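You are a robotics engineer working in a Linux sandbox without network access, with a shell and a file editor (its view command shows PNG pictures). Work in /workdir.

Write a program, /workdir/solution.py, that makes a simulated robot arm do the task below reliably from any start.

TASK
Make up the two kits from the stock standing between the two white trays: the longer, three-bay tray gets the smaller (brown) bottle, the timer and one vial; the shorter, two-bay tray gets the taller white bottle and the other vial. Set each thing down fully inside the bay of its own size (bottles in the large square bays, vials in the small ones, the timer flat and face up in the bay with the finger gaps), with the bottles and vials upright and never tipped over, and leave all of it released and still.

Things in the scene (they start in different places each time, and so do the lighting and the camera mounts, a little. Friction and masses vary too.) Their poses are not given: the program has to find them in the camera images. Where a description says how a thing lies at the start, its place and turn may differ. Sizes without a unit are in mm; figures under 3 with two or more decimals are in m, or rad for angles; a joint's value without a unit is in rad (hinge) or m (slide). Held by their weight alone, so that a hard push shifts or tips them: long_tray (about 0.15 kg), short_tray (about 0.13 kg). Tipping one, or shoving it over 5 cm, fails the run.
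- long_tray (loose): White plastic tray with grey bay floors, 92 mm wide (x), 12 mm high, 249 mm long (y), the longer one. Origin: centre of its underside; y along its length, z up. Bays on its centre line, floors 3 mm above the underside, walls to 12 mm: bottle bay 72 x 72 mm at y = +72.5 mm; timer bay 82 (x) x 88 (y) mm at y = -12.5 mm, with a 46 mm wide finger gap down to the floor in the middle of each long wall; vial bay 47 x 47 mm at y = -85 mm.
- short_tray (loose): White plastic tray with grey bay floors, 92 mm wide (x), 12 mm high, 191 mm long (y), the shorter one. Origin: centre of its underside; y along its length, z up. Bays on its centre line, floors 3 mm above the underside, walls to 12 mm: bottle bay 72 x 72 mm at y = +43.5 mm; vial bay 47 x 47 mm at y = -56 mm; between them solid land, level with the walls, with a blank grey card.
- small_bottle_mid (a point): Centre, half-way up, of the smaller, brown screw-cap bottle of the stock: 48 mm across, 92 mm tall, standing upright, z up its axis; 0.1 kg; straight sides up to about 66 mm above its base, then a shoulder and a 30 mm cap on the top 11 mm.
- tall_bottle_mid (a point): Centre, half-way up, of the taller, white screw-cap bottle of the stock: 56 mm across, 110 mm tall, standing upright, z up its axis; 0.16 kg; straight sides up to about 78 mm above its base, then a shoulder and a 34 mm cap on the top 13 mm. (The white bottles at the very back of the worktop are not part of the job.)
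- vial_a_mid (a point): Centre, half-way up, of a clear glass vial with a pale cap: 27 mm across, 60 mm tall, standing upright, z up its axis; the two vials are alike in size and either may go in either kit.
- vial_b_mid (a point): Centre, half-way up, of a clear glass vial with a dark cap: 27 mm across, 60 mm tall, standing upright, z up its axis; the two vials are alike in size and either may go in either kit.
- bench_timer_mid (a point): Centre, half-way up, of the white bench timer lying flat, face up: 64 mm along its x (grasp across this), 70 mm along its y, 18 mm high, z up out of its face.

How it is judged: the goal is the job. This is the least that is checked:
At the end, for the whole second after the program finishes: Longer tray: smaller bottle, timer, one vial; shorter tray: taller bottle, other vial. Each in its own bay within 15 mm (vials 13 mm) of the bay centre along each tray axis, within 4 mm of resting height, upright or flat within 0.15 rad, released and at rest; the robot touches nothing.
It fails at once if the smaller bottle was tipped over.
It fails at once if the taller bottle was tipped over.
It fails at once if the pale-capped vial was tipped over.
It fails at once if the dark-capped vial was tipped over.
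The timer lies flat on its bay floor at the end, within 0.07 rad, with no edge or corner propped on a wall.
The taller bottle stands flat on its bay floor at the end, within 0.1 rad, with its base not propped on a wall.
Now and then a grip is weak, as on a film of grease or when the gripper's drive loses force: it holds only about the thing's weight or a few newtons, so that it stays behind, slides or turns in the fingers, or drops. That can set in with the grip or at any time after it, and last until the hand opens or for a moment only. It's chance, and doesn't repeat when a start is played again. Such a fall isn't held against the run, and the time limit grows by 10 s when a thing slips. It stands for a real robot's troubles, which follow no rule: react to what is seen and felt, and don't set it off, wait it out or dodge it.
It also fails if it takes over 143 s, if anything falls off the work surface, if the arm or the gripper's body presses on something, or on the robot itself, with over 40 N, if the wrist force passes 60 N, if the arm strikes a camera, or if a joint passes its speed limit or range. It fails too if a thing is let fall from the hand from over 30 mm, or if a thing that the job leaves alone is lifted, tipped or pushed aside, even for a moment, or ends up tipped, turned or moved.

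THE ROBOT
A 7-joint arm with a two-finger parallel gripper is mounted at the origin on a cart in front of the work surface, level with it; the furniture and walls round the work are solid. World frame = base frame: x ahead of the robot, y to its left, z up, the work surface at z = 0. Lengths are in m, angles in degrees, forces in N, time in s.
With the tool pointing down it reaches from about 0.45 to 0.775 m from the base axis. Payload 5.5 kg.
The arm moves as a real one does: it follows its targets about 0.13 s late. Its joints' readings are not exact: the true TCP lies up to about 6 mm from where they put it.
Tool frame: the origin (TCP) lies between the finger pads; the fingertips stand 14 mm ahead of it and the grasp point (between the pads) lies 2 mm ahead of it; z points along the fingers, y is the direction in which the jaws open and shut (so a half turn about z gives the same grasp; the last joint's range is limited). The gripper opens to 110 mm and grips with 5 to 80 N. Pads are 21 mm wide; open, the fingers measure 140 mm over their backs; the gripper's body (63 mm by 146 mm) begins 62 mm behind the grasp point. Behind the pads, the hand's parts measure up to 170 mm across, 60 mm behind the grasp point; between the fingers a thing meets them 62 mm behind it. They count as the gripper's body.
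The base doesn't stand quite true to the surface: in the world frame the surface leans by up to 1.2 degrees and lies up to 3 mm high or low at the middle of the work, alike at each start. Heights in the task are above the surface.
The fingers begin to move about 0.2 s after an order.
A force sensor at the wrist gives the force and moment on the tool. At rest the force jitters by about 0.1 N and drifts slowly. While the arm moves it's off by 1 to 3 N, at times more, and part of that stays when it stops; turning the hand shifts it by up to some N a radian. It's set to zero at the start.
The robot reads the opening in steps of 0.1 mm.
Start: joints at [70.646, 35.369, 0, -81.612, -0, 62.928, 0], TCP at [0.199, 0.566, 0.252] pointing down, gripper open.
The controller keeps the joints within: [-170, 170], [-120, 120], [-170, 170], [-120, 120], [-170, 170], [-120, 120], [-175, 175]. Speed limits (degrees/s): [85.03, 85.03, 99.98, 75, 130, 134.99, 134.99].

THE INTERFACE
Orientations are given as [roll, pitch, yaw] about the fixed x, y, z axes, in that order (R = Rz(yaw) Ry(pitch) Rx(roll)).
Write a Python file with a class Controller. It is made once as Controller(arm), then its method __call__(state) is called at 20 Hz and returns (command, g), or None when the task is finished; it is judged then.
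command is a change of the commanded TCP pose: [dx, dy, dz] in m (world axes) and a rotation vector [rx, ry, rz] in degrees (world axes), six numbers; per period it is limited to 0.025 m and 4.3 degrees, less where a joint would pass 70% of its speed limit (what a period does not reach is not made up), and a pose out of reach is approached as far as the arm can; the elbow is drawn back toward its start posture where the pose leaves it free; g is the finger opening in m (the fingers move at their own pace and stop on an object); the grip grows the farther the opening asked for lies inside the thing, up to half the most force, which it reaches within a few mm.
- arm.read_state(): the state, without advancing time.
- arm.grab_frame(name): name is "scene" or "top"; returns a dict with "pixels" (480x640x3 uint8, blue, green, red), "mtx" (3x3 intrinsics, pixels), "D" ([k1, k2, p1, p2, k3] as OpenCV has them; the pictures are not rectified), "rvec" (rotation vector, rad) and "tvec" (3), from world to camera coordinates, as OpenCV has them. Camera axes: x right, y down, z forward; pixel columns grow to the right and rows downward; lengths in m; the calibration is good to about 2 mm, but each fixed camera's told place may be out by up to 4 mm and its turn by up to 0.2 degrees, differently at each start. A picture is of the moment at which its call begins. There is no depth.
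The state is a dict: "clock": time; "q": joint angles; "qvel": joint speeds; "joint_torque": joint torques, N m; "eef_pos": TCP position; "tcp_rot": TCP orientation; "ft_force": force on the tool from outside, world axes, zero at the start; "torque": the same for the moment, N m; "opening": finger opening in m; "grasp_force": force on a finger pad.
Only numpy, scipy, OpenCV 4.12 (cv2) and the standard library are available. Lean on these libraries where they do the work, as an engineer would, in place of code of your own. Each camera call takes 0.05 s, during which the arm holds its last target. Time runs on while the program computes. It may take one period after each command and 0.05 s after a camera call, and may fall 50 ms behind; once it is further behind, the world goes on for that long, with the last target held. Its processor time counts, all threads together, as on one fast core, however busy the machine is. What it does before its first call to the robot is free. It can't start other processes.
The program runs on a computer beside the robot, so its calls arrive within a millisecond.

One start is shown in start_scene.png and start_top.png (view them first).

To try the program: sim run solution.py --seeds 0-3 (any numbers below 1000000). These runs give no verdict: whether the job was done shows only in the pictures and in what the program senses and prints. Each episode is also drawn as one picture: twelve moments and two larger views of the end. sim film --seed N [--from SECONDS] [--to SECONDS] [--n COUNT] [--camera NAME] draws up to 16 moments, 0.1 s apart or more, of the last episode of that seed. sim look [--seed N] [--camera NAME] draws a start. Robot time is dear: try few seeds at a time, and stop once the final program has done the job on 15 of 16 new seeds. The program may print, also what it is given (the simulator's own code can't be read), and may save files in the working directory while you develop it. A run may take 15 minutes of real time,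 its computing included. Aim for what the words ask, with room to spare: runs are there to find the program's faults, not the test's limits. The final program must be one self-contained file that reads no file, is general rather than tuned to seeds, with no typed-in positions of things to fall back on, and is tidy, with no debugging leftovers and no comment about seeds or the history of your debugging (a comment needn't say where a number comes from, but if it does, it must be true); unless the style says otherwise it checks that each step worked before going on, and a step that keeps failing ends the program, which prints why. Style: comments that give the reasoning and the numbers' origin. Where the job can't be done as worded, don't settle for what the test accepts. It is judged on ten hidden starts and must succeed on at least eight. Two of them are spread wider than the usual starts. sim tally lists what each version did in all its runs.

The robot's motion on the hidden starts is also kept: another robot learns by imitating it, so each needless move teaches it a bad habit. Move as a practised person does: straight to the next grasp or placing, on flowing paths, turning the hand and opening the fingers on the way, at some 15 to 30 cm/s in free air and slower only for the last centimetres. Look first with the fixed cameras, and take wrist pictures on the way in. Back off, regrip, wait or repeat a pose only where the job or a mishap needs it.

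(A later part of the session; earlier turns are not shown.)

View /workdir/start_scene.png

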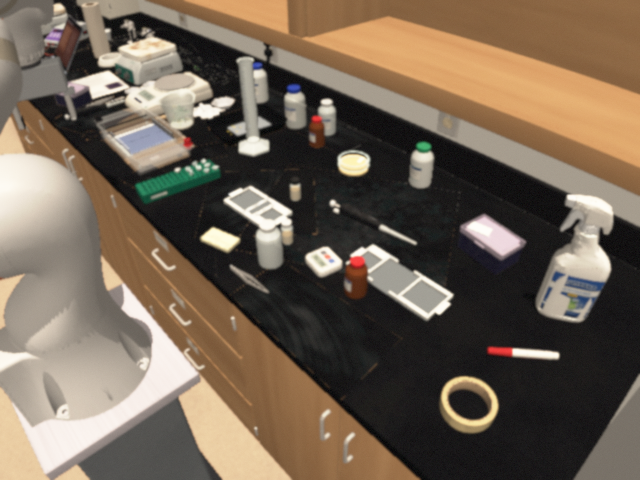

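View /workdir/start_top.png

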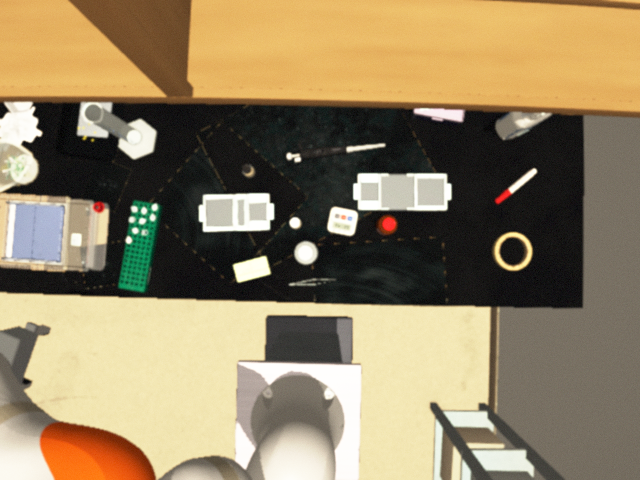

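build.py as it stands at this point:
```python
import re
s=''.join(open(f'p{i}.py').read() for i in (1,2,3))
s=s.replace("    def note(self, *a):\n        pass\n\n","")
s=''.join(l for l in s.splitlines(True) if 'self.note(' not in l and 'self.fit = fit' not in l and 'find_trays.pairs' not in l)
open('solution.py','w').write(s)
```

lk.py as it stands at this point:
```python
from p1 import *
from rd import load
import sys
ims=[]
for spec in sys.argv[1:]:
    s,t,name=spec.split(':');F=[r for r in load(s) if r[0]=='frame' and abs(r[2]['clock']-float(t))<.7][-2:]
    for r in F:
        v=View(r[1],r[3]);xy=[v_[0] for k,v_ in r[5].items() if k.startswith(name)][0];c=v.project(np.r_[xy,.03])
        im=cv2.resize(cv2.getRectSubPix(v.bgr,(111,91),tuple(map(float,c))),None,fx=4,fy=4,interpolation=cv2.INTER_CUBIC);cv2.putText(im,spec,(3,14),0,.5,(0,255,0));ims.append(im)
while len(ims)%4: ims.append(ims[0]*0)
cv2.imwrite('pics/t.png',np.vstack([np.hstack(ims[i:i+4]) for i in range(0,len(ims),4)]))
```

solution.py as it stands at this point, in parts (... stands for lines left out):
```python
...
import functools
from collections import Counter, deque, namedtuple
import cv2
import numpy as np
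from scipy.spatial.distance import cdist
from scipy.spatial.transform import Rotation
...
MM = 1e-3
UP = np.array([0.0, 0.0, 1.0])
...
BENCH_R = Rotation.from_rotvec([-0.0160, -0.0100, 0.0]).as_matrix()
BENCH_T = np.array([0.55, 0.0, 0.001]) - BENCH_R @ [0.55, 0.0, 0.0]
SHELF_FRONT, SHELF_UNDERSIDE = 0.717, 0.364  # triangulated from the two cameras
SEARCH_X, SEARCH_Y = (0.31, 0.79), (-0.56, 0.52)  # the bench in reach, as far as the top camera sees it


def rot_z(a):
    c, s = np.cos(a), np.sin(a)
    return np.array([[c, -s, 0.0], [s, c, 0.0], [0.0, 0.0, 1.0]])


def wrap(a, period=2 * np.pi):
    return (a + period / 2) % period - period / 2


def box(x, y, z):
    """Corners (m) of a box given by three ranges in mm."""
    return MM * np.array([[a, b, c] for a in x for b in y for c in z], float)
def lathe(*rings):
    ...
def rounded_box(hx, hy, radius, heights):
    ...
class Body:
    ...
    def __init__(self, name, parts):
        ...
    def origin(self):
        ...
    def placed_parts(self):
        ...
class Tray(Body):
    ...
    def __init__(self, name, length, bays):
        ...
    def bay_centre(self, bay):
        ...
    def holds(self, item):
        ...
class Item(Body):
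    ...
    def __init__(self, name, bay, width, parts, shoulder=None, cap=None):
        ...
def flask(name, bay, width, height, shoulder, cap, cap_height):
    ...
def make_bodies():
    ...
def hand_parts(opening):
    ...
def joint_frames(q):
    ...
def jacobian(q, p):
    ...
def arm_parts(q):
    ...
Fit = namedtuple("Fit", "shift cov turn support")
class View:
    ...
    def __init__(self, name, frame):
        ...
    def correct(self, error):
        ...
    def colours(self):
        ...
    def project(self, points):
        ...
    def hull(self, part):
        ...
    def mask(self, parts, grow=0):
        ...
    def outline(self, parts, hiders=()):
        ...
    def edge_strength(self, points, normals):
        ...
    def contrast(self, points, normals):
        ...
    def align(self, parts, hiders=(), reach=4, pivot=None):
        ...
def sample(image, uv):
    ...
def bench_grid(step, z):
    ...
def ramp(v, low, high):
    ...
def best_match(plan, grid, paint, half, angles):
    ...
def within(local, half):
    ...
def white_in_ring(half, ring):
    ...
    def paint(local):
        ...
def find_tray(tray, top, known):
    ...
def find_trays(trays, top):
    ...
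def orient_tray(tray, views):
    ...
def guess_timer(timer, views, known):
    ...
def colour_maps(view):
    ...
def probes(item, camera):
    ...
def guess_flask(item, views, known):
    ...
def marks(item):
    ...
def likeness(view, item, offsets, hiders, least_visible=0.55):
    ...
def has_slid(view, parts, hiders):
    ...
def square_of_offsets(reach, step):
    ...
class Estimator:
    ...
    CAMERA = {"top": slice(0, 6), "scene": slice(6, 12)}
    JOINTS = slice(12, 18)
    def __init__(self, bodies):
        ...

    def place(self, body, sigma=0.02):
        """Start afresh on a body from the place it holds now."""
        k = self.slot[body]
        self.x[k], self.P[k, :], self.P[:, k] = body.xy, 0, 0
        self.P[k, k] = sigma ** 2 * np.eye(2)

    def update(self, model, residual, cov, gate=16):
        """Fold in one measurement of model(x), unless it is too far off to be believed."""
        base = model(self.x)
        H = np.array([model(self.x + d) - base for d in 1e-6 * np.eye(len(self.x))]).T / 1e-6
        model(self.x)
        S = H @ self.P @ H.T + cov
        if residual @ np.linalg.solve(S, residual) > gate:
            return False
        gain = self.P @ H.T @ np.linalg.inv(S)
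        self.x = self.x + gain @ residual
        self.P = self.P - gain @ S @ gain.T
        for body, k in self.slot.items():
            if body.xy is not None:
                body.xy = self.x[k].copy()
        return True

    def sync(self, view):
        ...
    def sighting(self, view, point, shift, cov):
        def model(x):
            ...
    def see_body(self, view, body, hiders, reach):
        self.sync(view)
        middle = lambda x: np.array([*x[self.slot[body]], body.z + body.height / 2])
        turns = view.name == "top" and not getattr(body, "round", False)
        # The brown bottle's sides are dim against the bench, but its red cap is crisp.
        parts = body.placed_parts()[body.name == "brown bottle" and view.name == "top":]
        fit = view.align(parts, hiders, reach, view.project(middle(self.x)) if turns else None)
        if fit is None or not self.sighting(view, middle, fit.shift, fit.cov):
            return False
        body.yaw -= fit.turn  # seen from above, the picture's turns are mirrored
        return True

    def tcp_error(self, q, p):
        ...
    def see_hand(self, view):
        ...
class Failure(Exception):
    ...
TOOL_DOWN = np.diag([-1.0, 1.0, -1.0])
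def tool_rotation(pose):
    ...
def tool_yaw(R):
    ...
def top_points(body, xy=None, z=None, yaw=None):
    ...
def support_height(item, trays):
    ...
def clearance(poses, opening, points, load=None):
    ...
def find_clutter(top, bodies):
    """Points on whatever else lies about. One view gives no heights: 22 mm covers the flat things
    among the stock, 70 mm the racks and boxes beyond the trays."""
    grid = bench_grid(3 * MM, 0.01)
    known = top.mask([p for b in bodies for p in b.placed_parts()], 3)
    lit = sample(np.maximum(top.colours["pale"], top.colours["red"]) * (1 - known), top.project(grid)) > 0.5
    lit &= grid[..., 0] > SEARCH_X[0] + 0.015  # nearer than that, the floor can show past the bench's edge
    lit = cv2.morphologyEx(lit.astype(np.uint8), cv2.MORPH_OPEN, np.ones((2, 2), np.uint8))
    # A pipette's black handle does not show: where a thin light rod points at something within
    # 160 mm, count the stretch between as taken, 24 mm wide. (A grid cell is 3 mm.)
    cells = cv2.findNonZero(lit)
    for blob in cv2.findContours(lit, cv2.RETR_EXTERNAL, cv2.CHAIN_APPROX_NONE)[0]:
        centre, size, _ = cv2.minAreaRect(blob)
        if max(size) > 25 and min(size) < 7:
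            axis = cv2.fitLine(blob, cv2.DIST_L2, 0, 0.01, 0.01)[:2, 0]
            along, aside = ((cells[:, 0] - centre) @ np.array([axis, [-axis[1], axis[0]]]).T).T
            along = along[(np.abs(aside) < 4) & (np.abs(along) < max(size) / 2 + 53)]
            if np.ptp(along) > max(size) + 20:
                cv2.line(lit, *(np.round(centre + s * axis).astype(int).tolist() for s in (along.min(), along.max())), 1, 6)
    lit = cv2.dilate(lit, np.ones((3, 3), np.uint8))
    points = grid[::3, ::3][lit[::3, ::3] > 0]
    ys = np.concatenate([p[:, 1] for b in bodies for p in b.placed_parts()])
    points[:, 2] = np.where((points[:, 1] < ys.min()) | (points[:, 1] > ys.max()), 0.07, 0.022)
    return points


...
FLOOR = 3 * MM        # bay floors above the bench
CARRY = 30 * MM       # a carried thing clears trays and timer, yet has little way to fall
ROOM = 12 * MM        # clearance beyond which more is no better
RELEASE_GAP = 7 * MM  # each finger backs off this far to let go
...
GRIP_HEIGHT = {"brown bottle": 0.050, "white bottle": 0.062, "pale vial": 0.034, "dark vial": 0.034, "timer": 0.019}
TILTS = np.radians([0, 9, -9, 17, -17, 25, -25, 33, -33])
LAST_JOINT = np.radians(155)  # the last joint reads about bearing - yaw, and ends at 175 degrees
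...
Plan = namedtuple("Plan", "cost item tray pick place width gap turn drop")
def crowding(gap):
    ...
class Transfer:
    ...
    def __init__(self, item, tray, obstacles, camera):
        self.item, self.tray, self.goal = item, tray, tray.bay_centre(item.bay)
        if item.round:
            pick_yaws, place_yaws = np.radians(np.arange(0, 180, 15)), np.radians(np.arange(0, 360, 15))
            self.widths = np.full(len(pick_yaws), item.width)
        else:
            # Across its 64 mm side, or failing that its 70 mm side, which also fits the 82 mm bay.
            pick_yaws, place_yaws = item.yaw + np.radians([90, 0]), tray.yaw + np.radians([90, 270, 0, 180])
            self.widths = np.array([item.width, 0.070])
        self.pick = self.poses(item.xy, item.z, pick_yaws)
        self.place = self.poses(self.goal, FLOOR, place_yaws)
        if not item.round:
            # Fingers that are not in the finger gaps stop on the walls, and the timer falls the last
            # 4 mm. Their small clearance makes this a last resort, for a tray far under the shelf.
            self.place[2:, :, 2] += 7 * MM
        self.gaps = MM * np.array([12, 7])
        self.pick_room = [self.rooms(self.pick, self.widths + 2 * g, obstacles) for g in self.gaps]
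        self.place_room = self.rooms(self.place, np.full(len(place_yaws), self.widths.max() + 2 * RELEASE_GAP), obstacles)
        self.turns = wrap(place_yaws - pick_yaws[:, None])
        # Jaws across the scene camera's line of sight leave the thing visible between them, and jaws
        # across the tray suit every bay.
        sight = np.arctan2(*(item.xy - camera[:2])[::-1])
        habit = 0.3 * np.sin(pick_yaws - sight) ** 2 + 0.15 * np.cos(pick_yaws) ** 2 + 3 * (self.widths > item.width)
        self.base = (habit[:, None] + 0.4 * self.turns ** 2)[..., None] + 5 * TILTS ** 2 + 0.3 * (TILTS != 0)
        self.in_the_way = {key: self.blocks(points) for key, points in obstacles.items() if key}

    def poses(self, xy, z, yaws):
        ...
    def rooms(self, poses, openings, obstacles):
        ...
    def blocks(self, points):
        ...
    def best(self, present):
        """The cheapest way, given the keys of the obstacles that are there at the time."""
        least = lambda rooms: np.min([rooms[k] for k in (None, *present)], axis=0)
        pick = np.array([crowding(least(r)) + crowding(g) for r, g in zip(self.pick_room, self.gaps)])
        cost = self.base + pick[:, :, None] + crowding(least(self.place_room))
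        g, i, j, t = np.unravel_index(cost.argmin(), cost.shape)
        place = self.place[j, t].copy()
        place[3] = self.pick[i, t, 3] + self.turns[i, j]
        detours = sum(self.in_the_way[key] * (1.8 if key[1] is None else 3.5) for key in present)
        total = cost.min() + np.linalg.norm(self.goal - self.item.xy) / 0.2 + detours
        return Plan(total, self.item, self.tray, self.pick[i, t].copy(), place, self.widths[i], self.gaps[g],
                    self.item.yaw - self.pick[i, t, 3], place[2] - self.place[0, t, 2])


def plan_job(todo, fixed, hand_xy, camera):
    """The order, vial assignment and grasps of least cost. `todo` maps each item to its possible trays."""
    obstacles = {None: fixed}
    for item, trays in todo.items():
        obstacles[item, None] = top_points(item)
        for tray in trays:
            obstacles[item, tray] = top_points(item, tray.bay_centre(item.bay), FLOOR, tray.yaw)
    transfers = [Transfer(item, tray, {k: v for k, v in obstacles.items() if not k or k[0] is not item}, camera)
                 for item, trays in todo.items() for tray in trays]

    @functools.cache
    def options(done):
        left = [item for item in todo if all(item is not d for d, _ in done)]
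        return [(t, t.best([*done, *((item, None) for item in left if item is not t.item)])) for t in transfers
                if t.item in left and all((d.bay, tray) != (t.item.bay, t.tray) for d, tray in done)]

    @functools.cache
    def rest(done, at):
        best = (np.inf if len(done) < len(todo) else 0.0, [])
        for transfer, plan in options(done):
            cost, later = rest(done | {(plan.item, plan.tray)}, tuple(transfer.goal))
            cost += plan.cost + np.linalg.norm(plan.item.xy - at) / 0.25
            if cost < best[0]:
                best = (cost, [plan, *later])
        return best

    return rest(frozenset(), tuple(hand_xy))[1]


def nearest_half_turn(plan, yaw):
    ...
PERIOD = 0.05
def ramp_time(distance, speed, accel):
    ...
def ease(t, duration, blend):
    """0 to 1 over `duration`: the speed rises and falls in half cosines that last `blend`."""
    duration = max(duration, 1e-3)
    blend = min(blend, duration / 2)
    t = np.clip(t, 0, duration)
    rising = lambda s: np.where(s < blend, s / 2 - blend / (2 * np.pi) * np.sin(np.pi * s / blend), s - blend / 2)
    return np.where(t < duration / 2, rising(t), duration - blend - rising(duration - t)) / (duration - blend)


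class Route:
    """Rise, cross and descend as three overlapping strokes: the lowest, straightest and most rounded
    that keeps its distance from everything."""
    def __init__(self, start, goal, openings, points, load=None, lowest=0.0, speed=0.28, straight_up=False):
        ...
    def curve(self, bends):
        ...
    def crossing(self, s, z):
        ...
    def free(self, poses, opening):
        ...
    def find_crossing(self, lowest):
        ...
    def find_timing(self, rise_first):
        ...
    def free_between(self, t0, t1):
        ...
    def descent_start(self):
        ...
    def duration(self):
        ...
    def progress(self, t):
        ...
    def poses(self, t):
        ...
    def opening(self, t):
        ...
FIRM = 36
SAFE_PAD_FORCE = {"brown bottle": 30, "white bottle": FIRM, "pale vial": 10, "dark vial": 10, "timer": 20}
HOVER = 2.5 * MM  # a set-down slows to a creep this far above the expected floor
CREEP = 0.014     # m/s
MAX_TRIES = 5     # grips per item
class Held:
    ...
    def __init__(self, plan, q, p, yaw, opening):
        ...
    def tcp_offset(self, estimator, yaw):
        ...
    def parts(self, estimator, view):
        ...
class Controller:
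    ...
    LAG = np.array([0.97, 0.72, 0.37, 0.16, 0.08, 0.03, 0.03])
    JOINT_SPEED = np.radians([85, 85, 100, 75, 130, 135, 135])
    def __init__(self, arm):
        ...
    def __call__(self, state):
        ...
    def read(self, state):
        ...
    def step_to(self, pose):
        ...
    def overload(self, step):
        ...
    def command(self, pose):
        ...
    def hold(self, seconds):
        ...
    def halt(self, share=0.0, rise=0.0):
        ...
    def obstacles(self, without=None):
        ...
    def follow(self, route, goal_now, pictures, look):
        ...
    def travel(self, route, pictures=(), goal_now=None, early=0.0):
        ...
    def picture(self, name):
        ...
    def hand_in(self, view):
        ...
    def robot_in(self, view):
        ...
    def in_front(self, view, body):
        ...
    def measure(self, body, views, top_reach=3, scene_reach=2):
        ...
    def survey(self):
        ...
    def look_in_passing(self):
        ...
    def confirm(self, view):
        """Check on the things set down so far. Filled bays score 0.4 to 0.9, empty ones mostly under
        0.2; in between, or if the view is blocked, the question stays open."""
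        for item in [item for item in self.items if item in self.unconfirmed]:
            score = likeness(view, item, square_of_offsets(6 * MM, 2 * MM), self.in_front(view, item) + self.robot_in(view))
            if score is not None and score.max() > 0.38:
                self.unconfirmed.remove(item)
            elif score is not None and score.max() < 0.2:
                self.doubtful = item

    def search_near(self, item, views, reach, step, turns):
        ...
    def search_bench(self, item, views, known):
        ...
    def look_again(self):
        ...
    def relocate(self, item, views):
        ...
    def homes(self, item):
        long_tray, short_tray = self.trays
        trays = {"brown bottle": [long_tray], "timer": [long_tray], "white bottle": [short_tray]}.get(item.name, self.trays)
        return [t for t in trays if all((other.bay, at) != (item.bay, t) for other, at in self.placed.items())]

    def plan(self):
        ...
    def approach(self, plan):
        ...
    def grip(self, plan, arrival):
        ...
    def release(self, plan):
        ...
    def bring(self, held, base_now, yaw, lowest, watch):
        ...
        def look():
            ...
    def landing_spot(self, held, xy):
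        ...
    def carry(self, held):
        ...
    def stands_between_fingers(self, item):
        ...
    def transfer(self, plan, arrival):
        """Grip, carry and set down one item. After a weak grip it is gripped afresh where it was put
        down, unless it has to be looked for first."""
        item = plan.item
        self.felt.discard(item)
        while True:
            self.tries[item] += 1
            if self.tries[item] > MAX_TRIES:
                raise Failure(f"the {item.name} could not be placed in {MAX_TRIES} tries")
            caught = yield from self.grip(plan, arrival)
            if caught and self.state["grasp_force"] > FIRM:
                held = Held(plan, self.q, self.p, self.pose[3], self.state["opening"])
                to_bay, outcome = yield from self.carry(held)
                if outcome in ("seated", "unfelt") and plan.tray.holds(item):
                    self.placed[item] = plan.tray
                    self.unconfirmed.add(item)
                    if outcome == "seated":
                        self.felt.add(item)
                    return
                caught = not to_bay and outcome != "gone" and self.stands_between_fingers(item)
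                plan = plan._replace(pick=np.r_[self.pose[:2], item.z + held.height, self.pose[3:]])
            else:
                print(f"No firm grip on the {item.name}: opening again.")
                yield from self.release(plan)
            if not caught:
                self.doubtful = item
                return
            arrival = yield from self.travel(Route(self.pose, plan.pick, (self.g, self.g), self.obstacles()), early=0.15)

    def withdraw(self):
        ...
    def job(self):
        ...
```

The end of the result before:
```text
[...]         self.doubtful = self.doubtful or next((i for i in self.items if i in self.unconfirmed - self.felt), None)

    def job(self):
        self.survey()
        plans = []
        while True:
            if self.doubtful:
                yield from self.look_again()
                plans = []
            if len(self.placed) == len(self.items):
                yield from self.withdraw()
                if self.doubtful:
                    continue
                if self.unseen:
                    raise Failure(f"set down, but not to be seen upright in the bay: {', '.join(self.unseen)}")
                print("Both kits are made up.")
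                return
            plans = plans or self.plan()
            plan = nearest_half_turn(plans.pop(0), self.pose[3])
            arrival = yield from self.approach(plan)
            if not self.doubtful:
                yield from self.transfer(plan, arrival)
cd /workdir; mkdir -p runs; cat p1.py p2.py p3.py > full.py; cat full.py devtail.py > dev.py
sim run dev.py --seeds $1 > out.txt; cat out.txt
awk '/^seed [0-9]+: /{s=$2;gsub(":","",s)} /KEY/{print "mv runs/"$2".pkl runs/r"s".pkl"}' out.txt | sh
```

```bash
cd /workdir && cat > ed.py <<'EOF'
def sub(f,a,b):
    s=open(f).read(); assert s.count(a)==1,(f,a,s.count(a)); open(f,'w').write(s.replace(a,b))
sub('p1.py',"""def wrap(a, period=2 * np.pi):
    return (a + period / 2) % period - period / 2""","""def wrap(a):
    return (a + np.pi) % (2 * np.pi) - np.pi""")
sub('p1.py','''    def update(self, model, residual, cov, gate=16):
        """Fold in one measurement of model(x), unless it is too far off to be believed."""''','''    def update(self, model, residual, cov):
        """Fold in one measurement of model(x), unless it is more than four standard deviations off."""''')
sub('p1.py',"        model(self.x)\n        S = H","        S = H")
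sub('p1.py',"np.linalg.solve(S, residual) > gate:","np.linalg.solve(S, residual) > 4 ** 2:")
sub('p1.py','''        # The brown bottle's sides are dim against the bench, but its red cap is crisp.
        parts = body.placed_parts()[body.name == "brown bottle" and view.name == "top":]
''','''        parts = body.placed_parts()
        if body.name == "brown bottle" and view.name == "top":
            parts = parts[1:]  # its sides are dim against the bench, but its red cap is crisp
''')
sub('p2.py',"""                cv2.line(lit, *(np.round(centre + s * axis).astype(int).tolist() for s in (along.min(), along.max())), 1, 6)
""","""                ends = np.round(centre + np.outer([along.min(), along.max()], axis)).astype(int).tolist()
                cv2.line(lit, *ends, 1, 6)
""")
sub('p2.py',"""        self.place_room = self.rooms(self.place, np.full(len(place_yaws), self.widths.max() + 2 * RELEASE_GAP), obstacles)
""","""        released = np.full(len(place_yaws), self.widths.max() + 2 * RELEASE_GAP)
        self.place_room = self.rooms(self.place, released, obstacles)
""")
sub('p2.py',"""        self.base = (habit""","""        # Costs count as seconds: turning and tilting the hand are priced so that they need a reason.
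        self.base = (habit""")
sub('p2.py',"""        detours = sum(""","""        # A detour round a thing still in the stock is short; one in a tray stands next to the goal.
        detours = sum(""")
sub('p2.py',"""    obstacles = {None: fixed}
""","""    # Keys: None for what stays put, (item, None) for an item at its start, (item, tray) for it in its bay.
    obstacles = {None: fixed}
""")
sub('p2.py','''    that keeps its distance from everything."""''','''    that keeps its distance from the obstacle `points`. `openings` are the fingers' at the start and
    at the goal; `lowest` is the least height of the TCP while it crosses."""''')
sub('p3.py',"""            score = likeness(view, item, square_of_offsets(6 * MM, 2 * MM), self.in_front(view, item) + self.robot_in(view))
""","""            hiders = self.in_front(view, item) + self.robot_in(view)
            score = likeness(view, item, square_of_offsets(6 * MM, 2 * MM), hiders)
""")
sub('p3.py',"""        trays = {"brown bottle": [long_tray], "timer": [long_tray], "white bottle": [short_tray]}.get(item.name, self.trays)
        return [t for t in trays if all((other.bay, at) != (item.bay, t) for other, at in self.placed.items())]
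""","""        own = {"brown bottle": [long_tray], "timer": [long_tray], "white bottle": [short_tray]}
        filled = {(other.bay, tray) for other, tray in self.placed.items()}
        return [tray for tray in own.get(item.name, self.trays) if (item.bay, tray) not in filled]
""")
sub('p3.py',"""            arrival = yield from self.travel(Route(self.pose, plan.pick, (self.g, self.g), self.obstacles()), early=0.15)
""","""            route = Route(self.pose, plan.pick, (self.g, self.g), self.obstacles())
            arrival = yield from self.travel(route, early=0.15)
""")
EOF
python3 ed.py && python3 build.py && awk 'length>120' solution.py; python3 -c "import ast;ast.parse(open('solution.py').read())"; grep -n -i "seed\|debug\|note(" solution.py; sim run solution.py --seeds 200-203
```

```text
seed 200: ran (29.97 s, 0.92 s of it while the program computed)
  peaks (forces smoothed over 0.04 s; joint_speed as a share of its limit): {'wrist_N': 33.15, 'joint_speed': 0.62}
  printed:
    Both kits are made up.
seed 201: ran (32.17 s, 0.92 s of it while the program computed)
  peaks (forces smoothed over 0.04 s; joint_speed as a share of its limit): {'wrist_N': 27.8, 'joint_speed': 0.55}
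  printed:
    The dark vial is slipping: putting it down.
    Both kits are made up.
seed 202: ran (29.15 s, 0.95 s of it while the program computed)
  peaks (forces smoothed over 0.04 s; joint_speed as a share of its limit): {'wrist_N': 24.97, 'joint_speed': 0.61}
  printed:
    Both kits are made up.
seed 203: ran (29.39 s, 0.94 s of it while the program computed)
  peaks (forces smoothed over 0.04 s; joint_speed as a share of its limit): {'wrist_N': 28.85, 'joint_speed': 0.61}
  printed:
    Both kits are made up.
seed 200 drawn, picture: /workdir/pics/film_84_200.png
seed 201 drawn, picture: /workdir/pics/film_84_201.png
seed 202 drawn, picture: /workdir/pics/film_84_202.png
seed 203 drawn, picture: /workdir/pics/film_84_203.png
4 run
```

View /workdir/pics/film_84_200.png

View /workdir/pics/film_84_201.png

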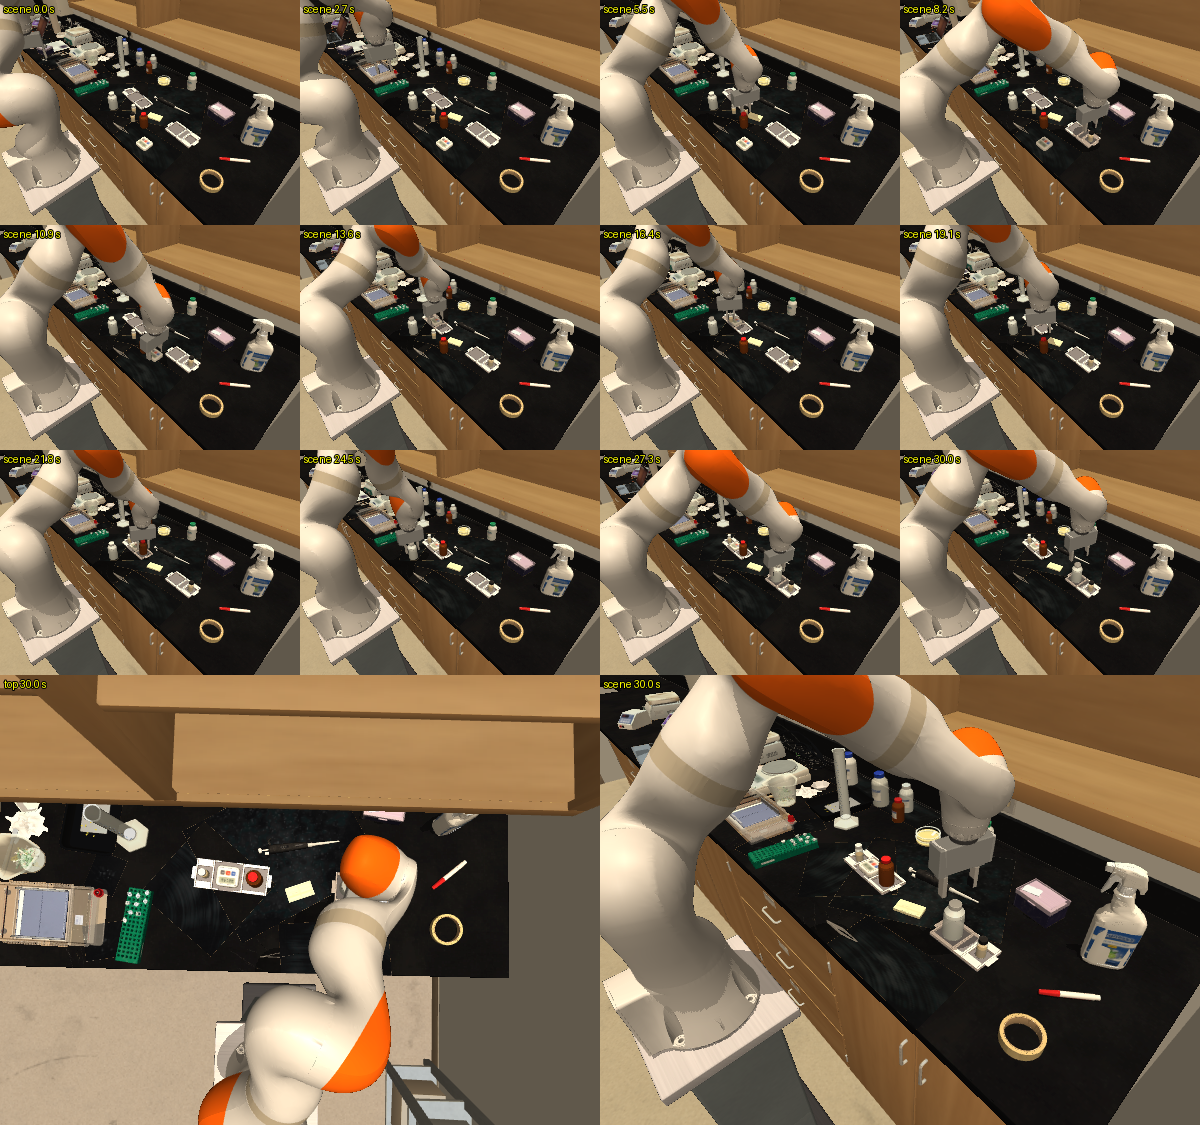

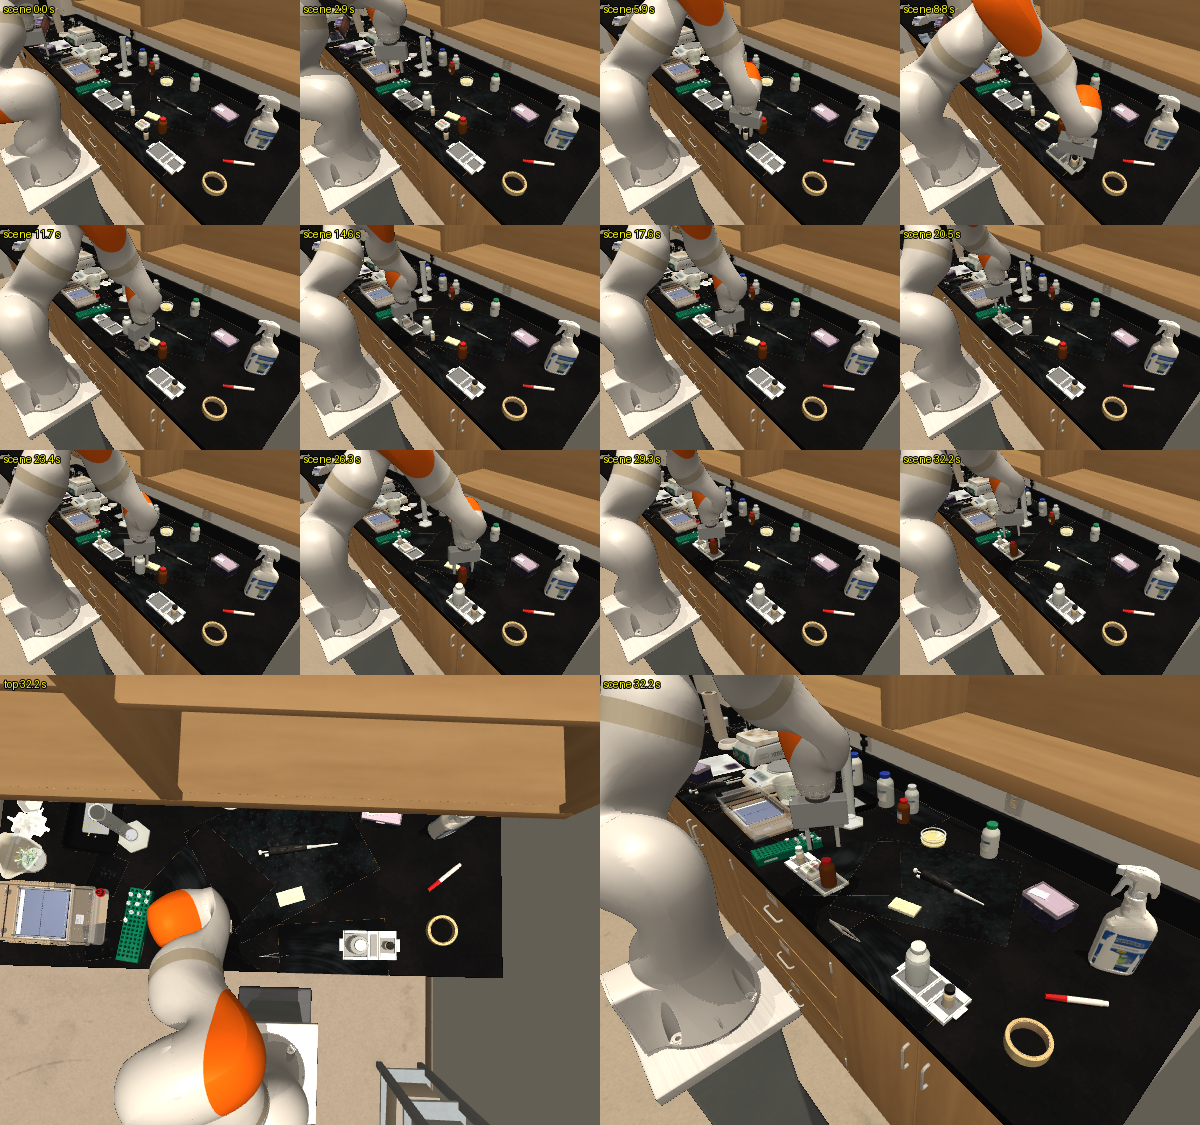

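```bash
cd /workdir && sim run solution.py --seeds 204-207; cat > ends.py <<'EOF'
import sys,glob,cv2,numpy as np,os
rows=[]
for s in sys.argv[1:]:
    f=max(glob.glob(f'pics/film_*_{s}.png'),key=os.path.getmtime)
    im=cv2.imread(f)[675:]
    top=im[130:310,110:450]; sc=im[130:390,760:1060]
    top=cv2.resize(top,None,fx=2.3,fy=2.3,interpolation=cv2.INTER_CUBIC); sc=cv2.resize(sc,None,fx=2.2,fy=2.2,interpolation=cv2.INTER_CUBIC)
    h=sc.shape[0]; top=np.vstack([top,np.zeros((h-top.shape[0],top.shape[1],3),np.uint8)])
    r=np.hstack([top,sc]); cv2.putText(r,s,(10,h-20),0,1,(0,255,255),2); rows.append(r)
cv2.imwrite('pics/t.png',np.vstack(rows))
EOF
python3 ends.py 202 203 204; cp pics/t.png pics/ta.png; python3 ends.py 205 206 207
```

```text
seed 204: ran (30.69 s, 0.84 s of it while the program computed)
  peaks (forces smoothed over 0.04 s; joint_speed as a share of its limit): {'wrist_N': 19.66, 'joint_speed': 0.46}
  printed:
    Both kits are made up.
seed 205: stopped at 33.31 s: the force at the wrist passed 60 N (33.31 s, 1.81 s of it while the program computed)
  peaks (forces smoothed over 0.04 s; joint_speed as a share of its limit): {'wrist_N': 60.42, 'joint_speed': 0.64}
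  printed:
    The timer stands too high: putting it down.
    The timer stands too high: putting it down.
    The timer stands too high: putting it down.
    The timer is slipping: putting it down.
seed 206: ran (34.65 s, 0.95 s of it while the program computed)
  peaks (forces smoothed over 0.04 s; joint_speed as a share of its limit): {'wrist_N': 27.26, 'joint_speed': 0.65}
  printed:
    The dark vial is slipping: putting it down.
    Both kits are made up.
seed 207: ran (29.62 s, 0.92 s of it while the program computed)
  peaks (forces smoothed over 0.04 s; joint_speed as a share of its limit): {'wrist_N': 26.06, 'joint_speed': 0.62}
  printed:
    Both kits are made up.
seed 204 drawn, picture: /workdir/pics/film_88_204.png
seed 205 drawn, picture: /workdir/pics/film_88_205.png
seed 206 drawn, picture: /workdir/pics/film_88_206.png
seed 207 drawn, picture: /workdir/pics/film_88_207.png
4 run
```

View /workdir/pics/film_88_205.png

View /workdir/pics/ta.png

View /workdir/pics/t.png

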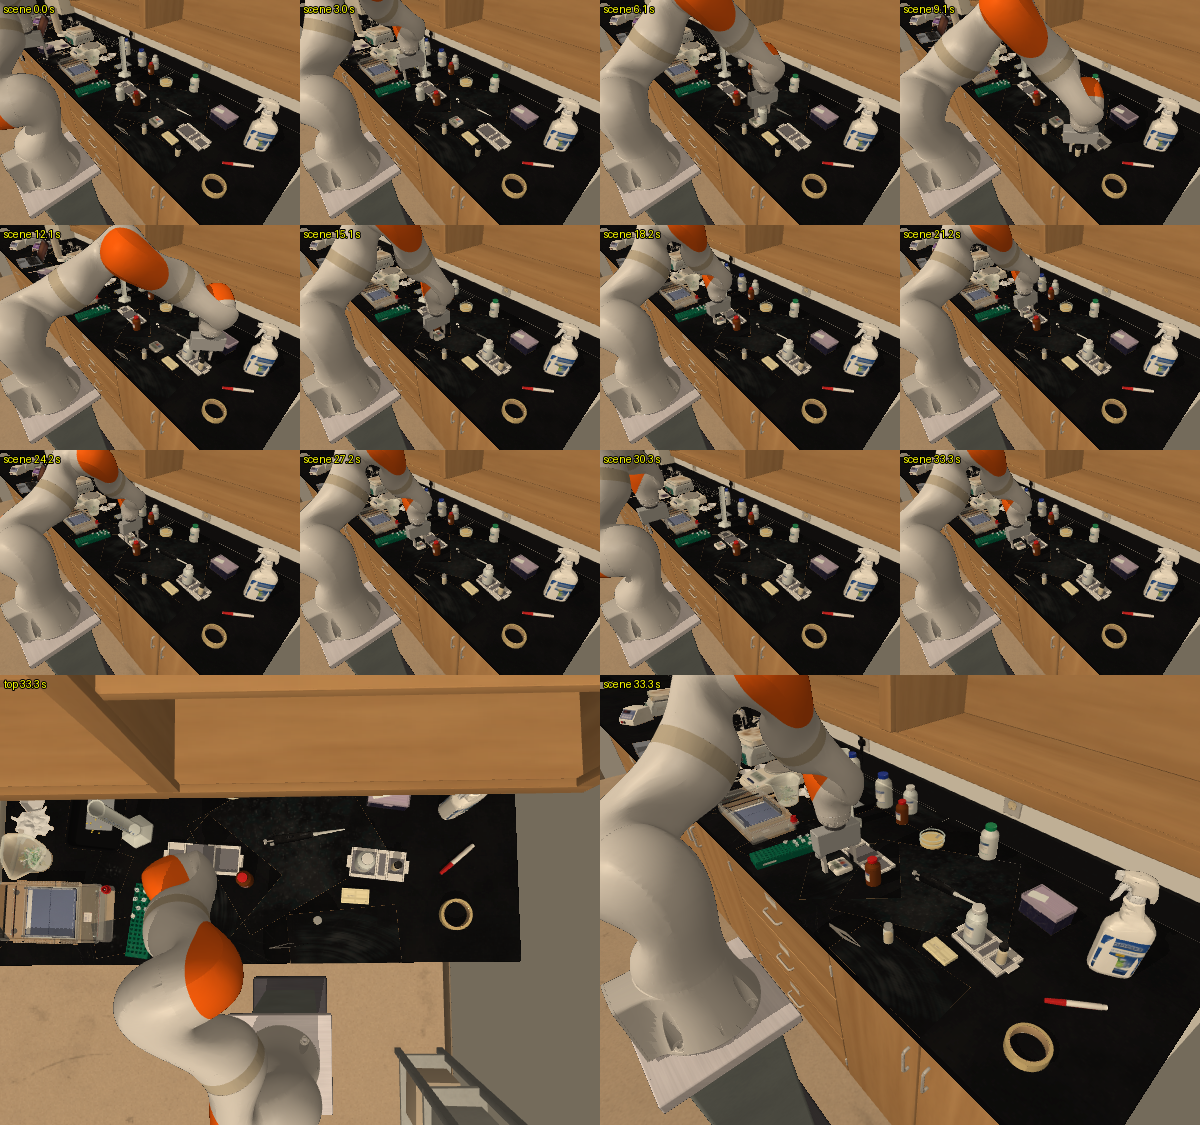

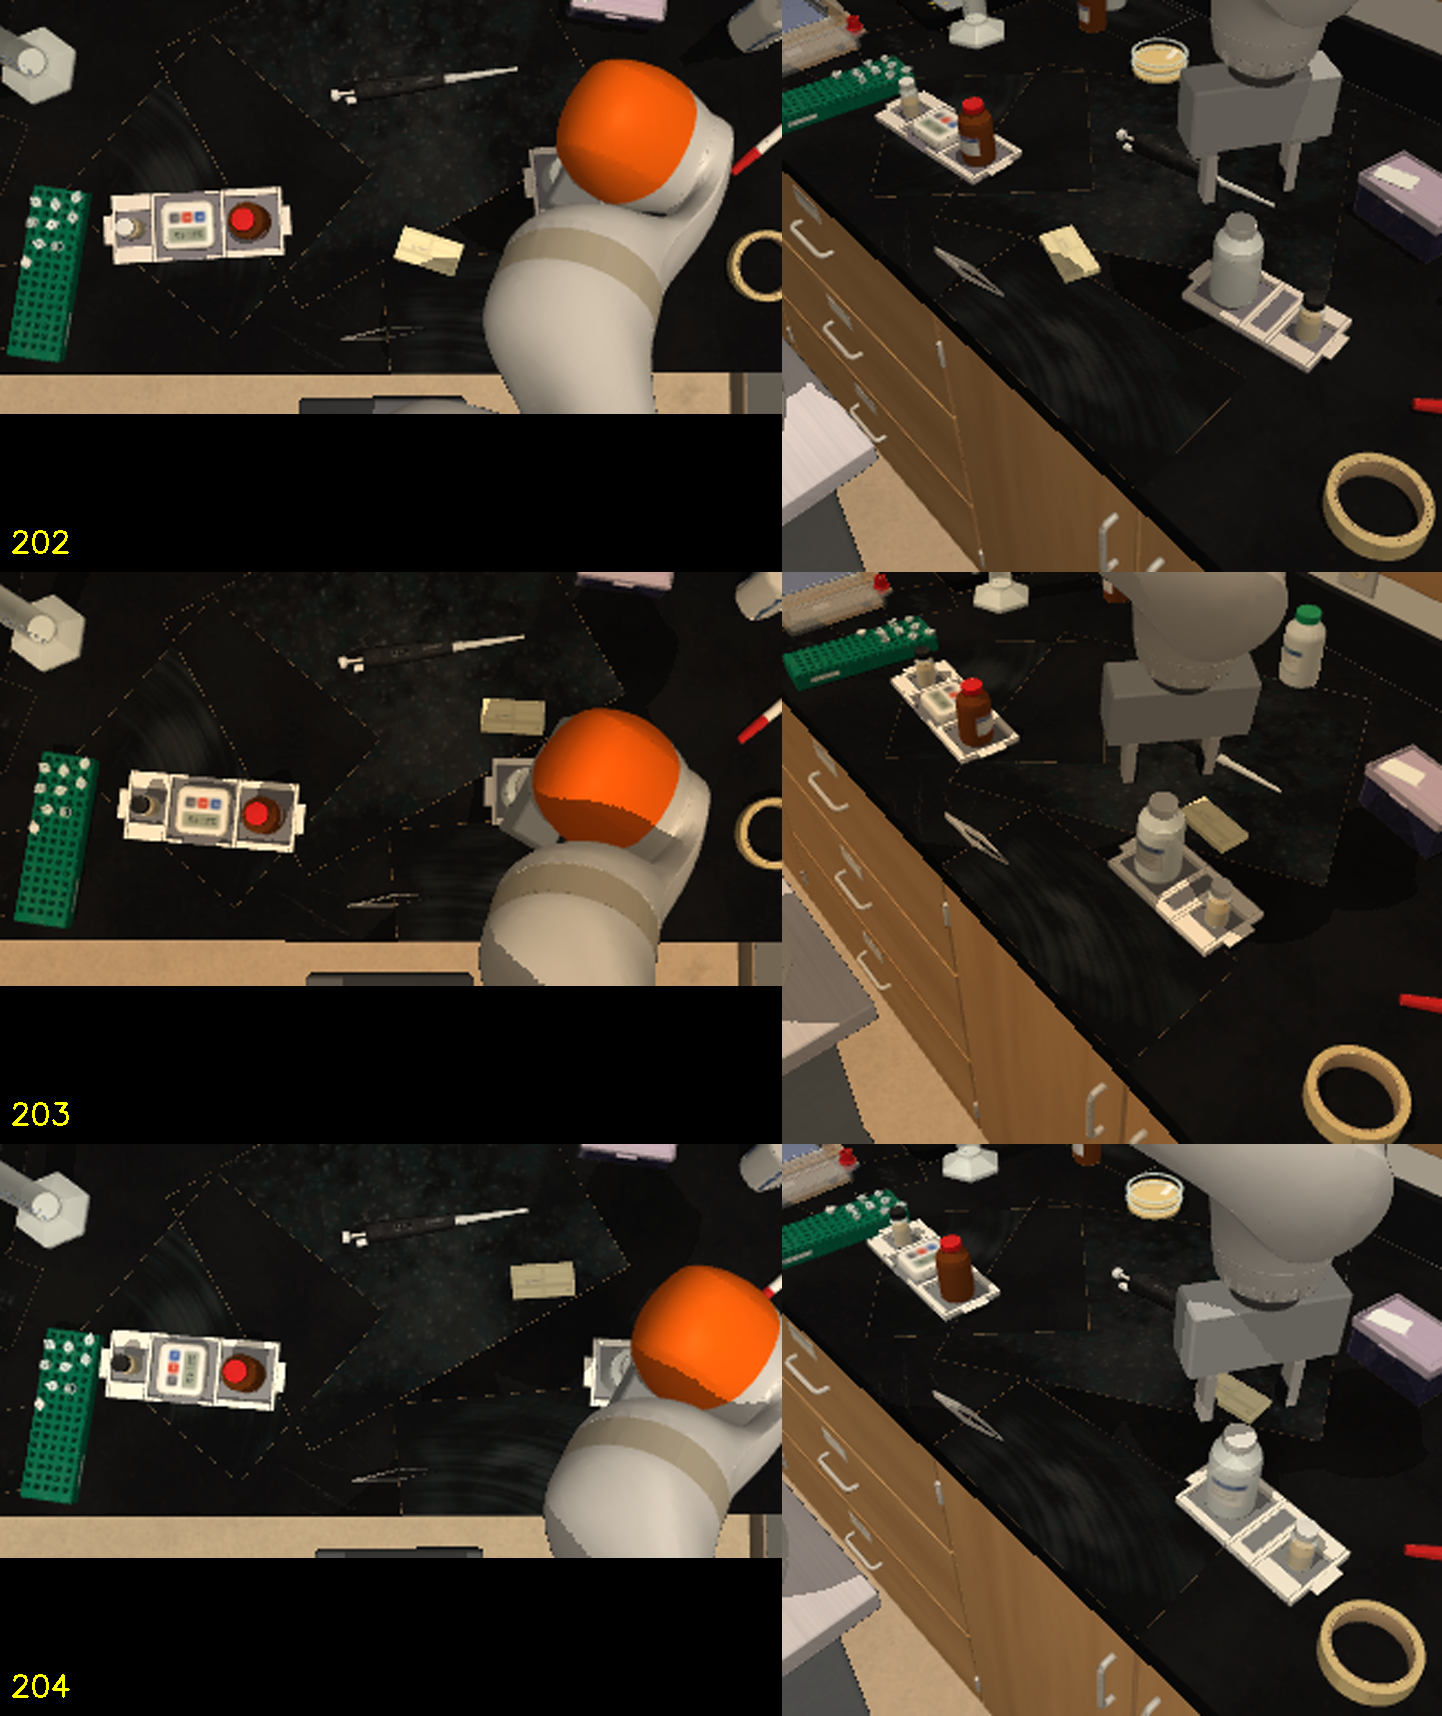

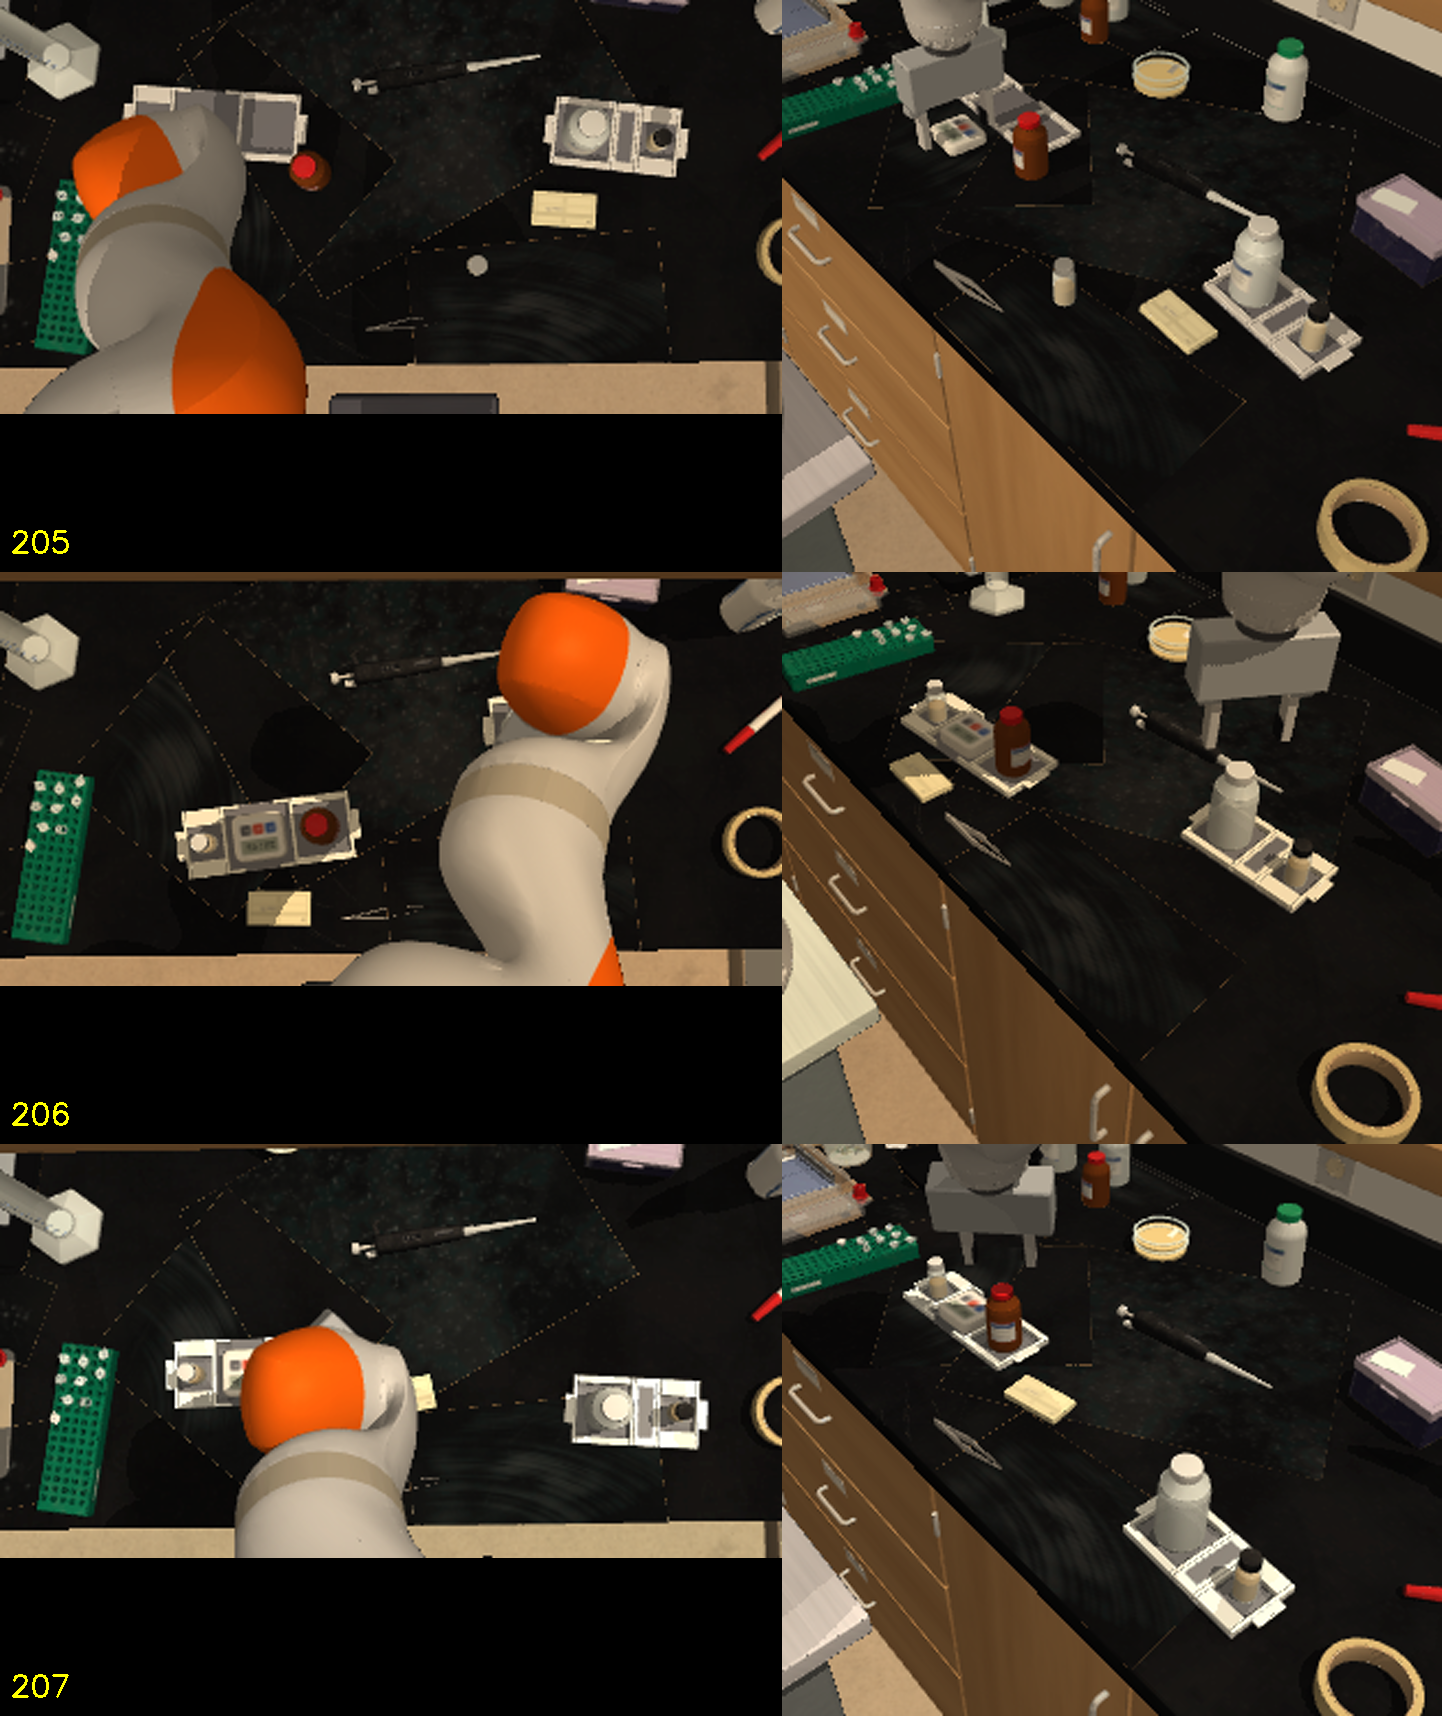

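```bash
cd /workdir && cat devtail.py rd.py gf.py lk.py; sim film --seed 205 --from 16 --to 19 --n 12 --camera scene; sim look --seed 205 --camera top
```

```text

import pickle, time, zlib
_Base = Controller
class Controller(_Base):
    def __init__(s, arm):
        s.fh=None
        class A:
            def read_state(a): return arm.read_state()
            def grab_frame(a,n):
                st=arm.read_state(); f=arm.grab_frame(n)
                if s.fh is None:
                    key='%08x'%zlib.crc32(np.array(f['tvec']).tobytes()); print('KEY',key); s.fh=open('/workdir/runs/%s.pkl'%key,'wb',0)
                s.out('frame',n,st,f,s.estimator.x.copy(),{b.name:(b.xy,b.z,b.yaw) for b in s.trays+s.items})
                return f
        super().__init__(A())
    def out(s,*a): s.fh.write(pickle.dumps(a))
    def note(s,k,*a):
        f=lambda v:np.round(np.array(v)*1e3,1)
        if k=='plan':
            p=a[0];print('%.2f plan %s -> %s cost %.1f pick %s place %s yaw %s tilt %.0f gap %.0f'%(s.now,p.item.name,p.tray.name,p.cost,f(p.pick[:2]),f(p.place[:2]),np.degrees([p.pick[3],p.place[3]]).round(),np.degrees(p.pick[4]),p.gap*1e3))
            s.out('note',s.now,k,(p.item.name,p.item.xy.copy(),p.item.yaw,p.pick,p.place,p.turn));return
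        if k=='route':
            r=a[0];a=('h %.3f len %.2f/%.2f T %.2f lead %.2f ov %.2f'%(r.height,r.track[1][-1],np.linalg.norm(r.goal[:2]-r.start[:2]),r.duration,r.lead,r.overlap),)
        if k in('touch','lost'): a=(f(a[0]),)+a[1:]
        s.out('note',s.now,k,a)
        if k not in('hand','route','score') and not (k=='confirm' and a[2] and a[2]>.38): print('%.2f'%s.now,k,*a)
    def __call__(s,st):
        r=super().__call__(st)
        s.out('log',st,s.pose.copy(),s.g,s.bias.copy())
        if r is None:
            for n in('top','scene'): s.arm.grab_frame(n)
        return r
import pickle,sys,numpy as np
def load(s):
    f=open(f'runs/r{s}.pkl','rb');o=[]
    while True:
        try:o.append(pickle.load(f))
        except Exception:return o
if __name__=='__main__':
    np.set_printoptions(suppress=True,linewidth=200)
    t0,t1=map(float,sys.argv[2:4])
    for r in load(sys.argv[1]):
        if r[0]=='log' and t0<=r[1]['clock']<=t1:
            st=r[1];print('%.2f'%st['clock'],(st['eef_pos']*1e3).round(1),'cmd z %.1f'%(r[2][2]*1e3),'F',st['ft_force'].round(1),'op %.1f g %.1f gf %.1f'%(st['opening']*1e3,r[3]*1e3,st['grasp_force']))
        if r[0]=='note' and t0<=r[1]<=t1 and r[2]!='plan': print('   NOTE %.2f'%r[1],r[2],*r[3])
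from rd import *
for s in sys.argv[1:]:
    L=[r for r in load(s) if r[0]=='log'];run=[]
    for r in L:
        st=r[1]
        if st['grasp_force']>.5: run.append(st)
        elif run:
            if len(run)>4: print(s,'%.1f'%run[0]['clock'],' '.join('%.0f'%x['grasp_force'] for x in run[::2]),'| op %.1f %.1f'%(run[3]['opening']*1e3,run[-1]['opening']*1e3))
            run=[]
from p1 import *
from rd import load
import sys
ims=[]
for spec in sys.argv[1:]:
    s,t,name=spec.split(':');F=[r for r in load(s) if r[0]=='frame' and abs(r[2]['clock']-float(t))<.7][-2:]
    for r in F:
        v=View(r[1],r[3]);xy=[v_[0] for k,v_ in r[5].items() if k.startswith(name)][0];c=v.project(np.r_[xy,.03])
        im=cv2.resize(cv2.getRectSubPix(v.bgr,(111,91),tuple(map(float,c))),None,fx=4,fy=4,interpolation=cv2.INTER_CUBIC);cv2.putText(im,spec,(3,14),0,.5,(0,255,0));ims.append(im)
while len(ims)%4: ims.append(ims[0]*0)
cv2.imwrite('pics/t.png',np.vstack([np.hstack(ims[i:i+4]) for i in range(0,len(ims),4)]))
picture: /workdir/pics/part_0_205.png
picture: /workdir/pics/look_2.png
```

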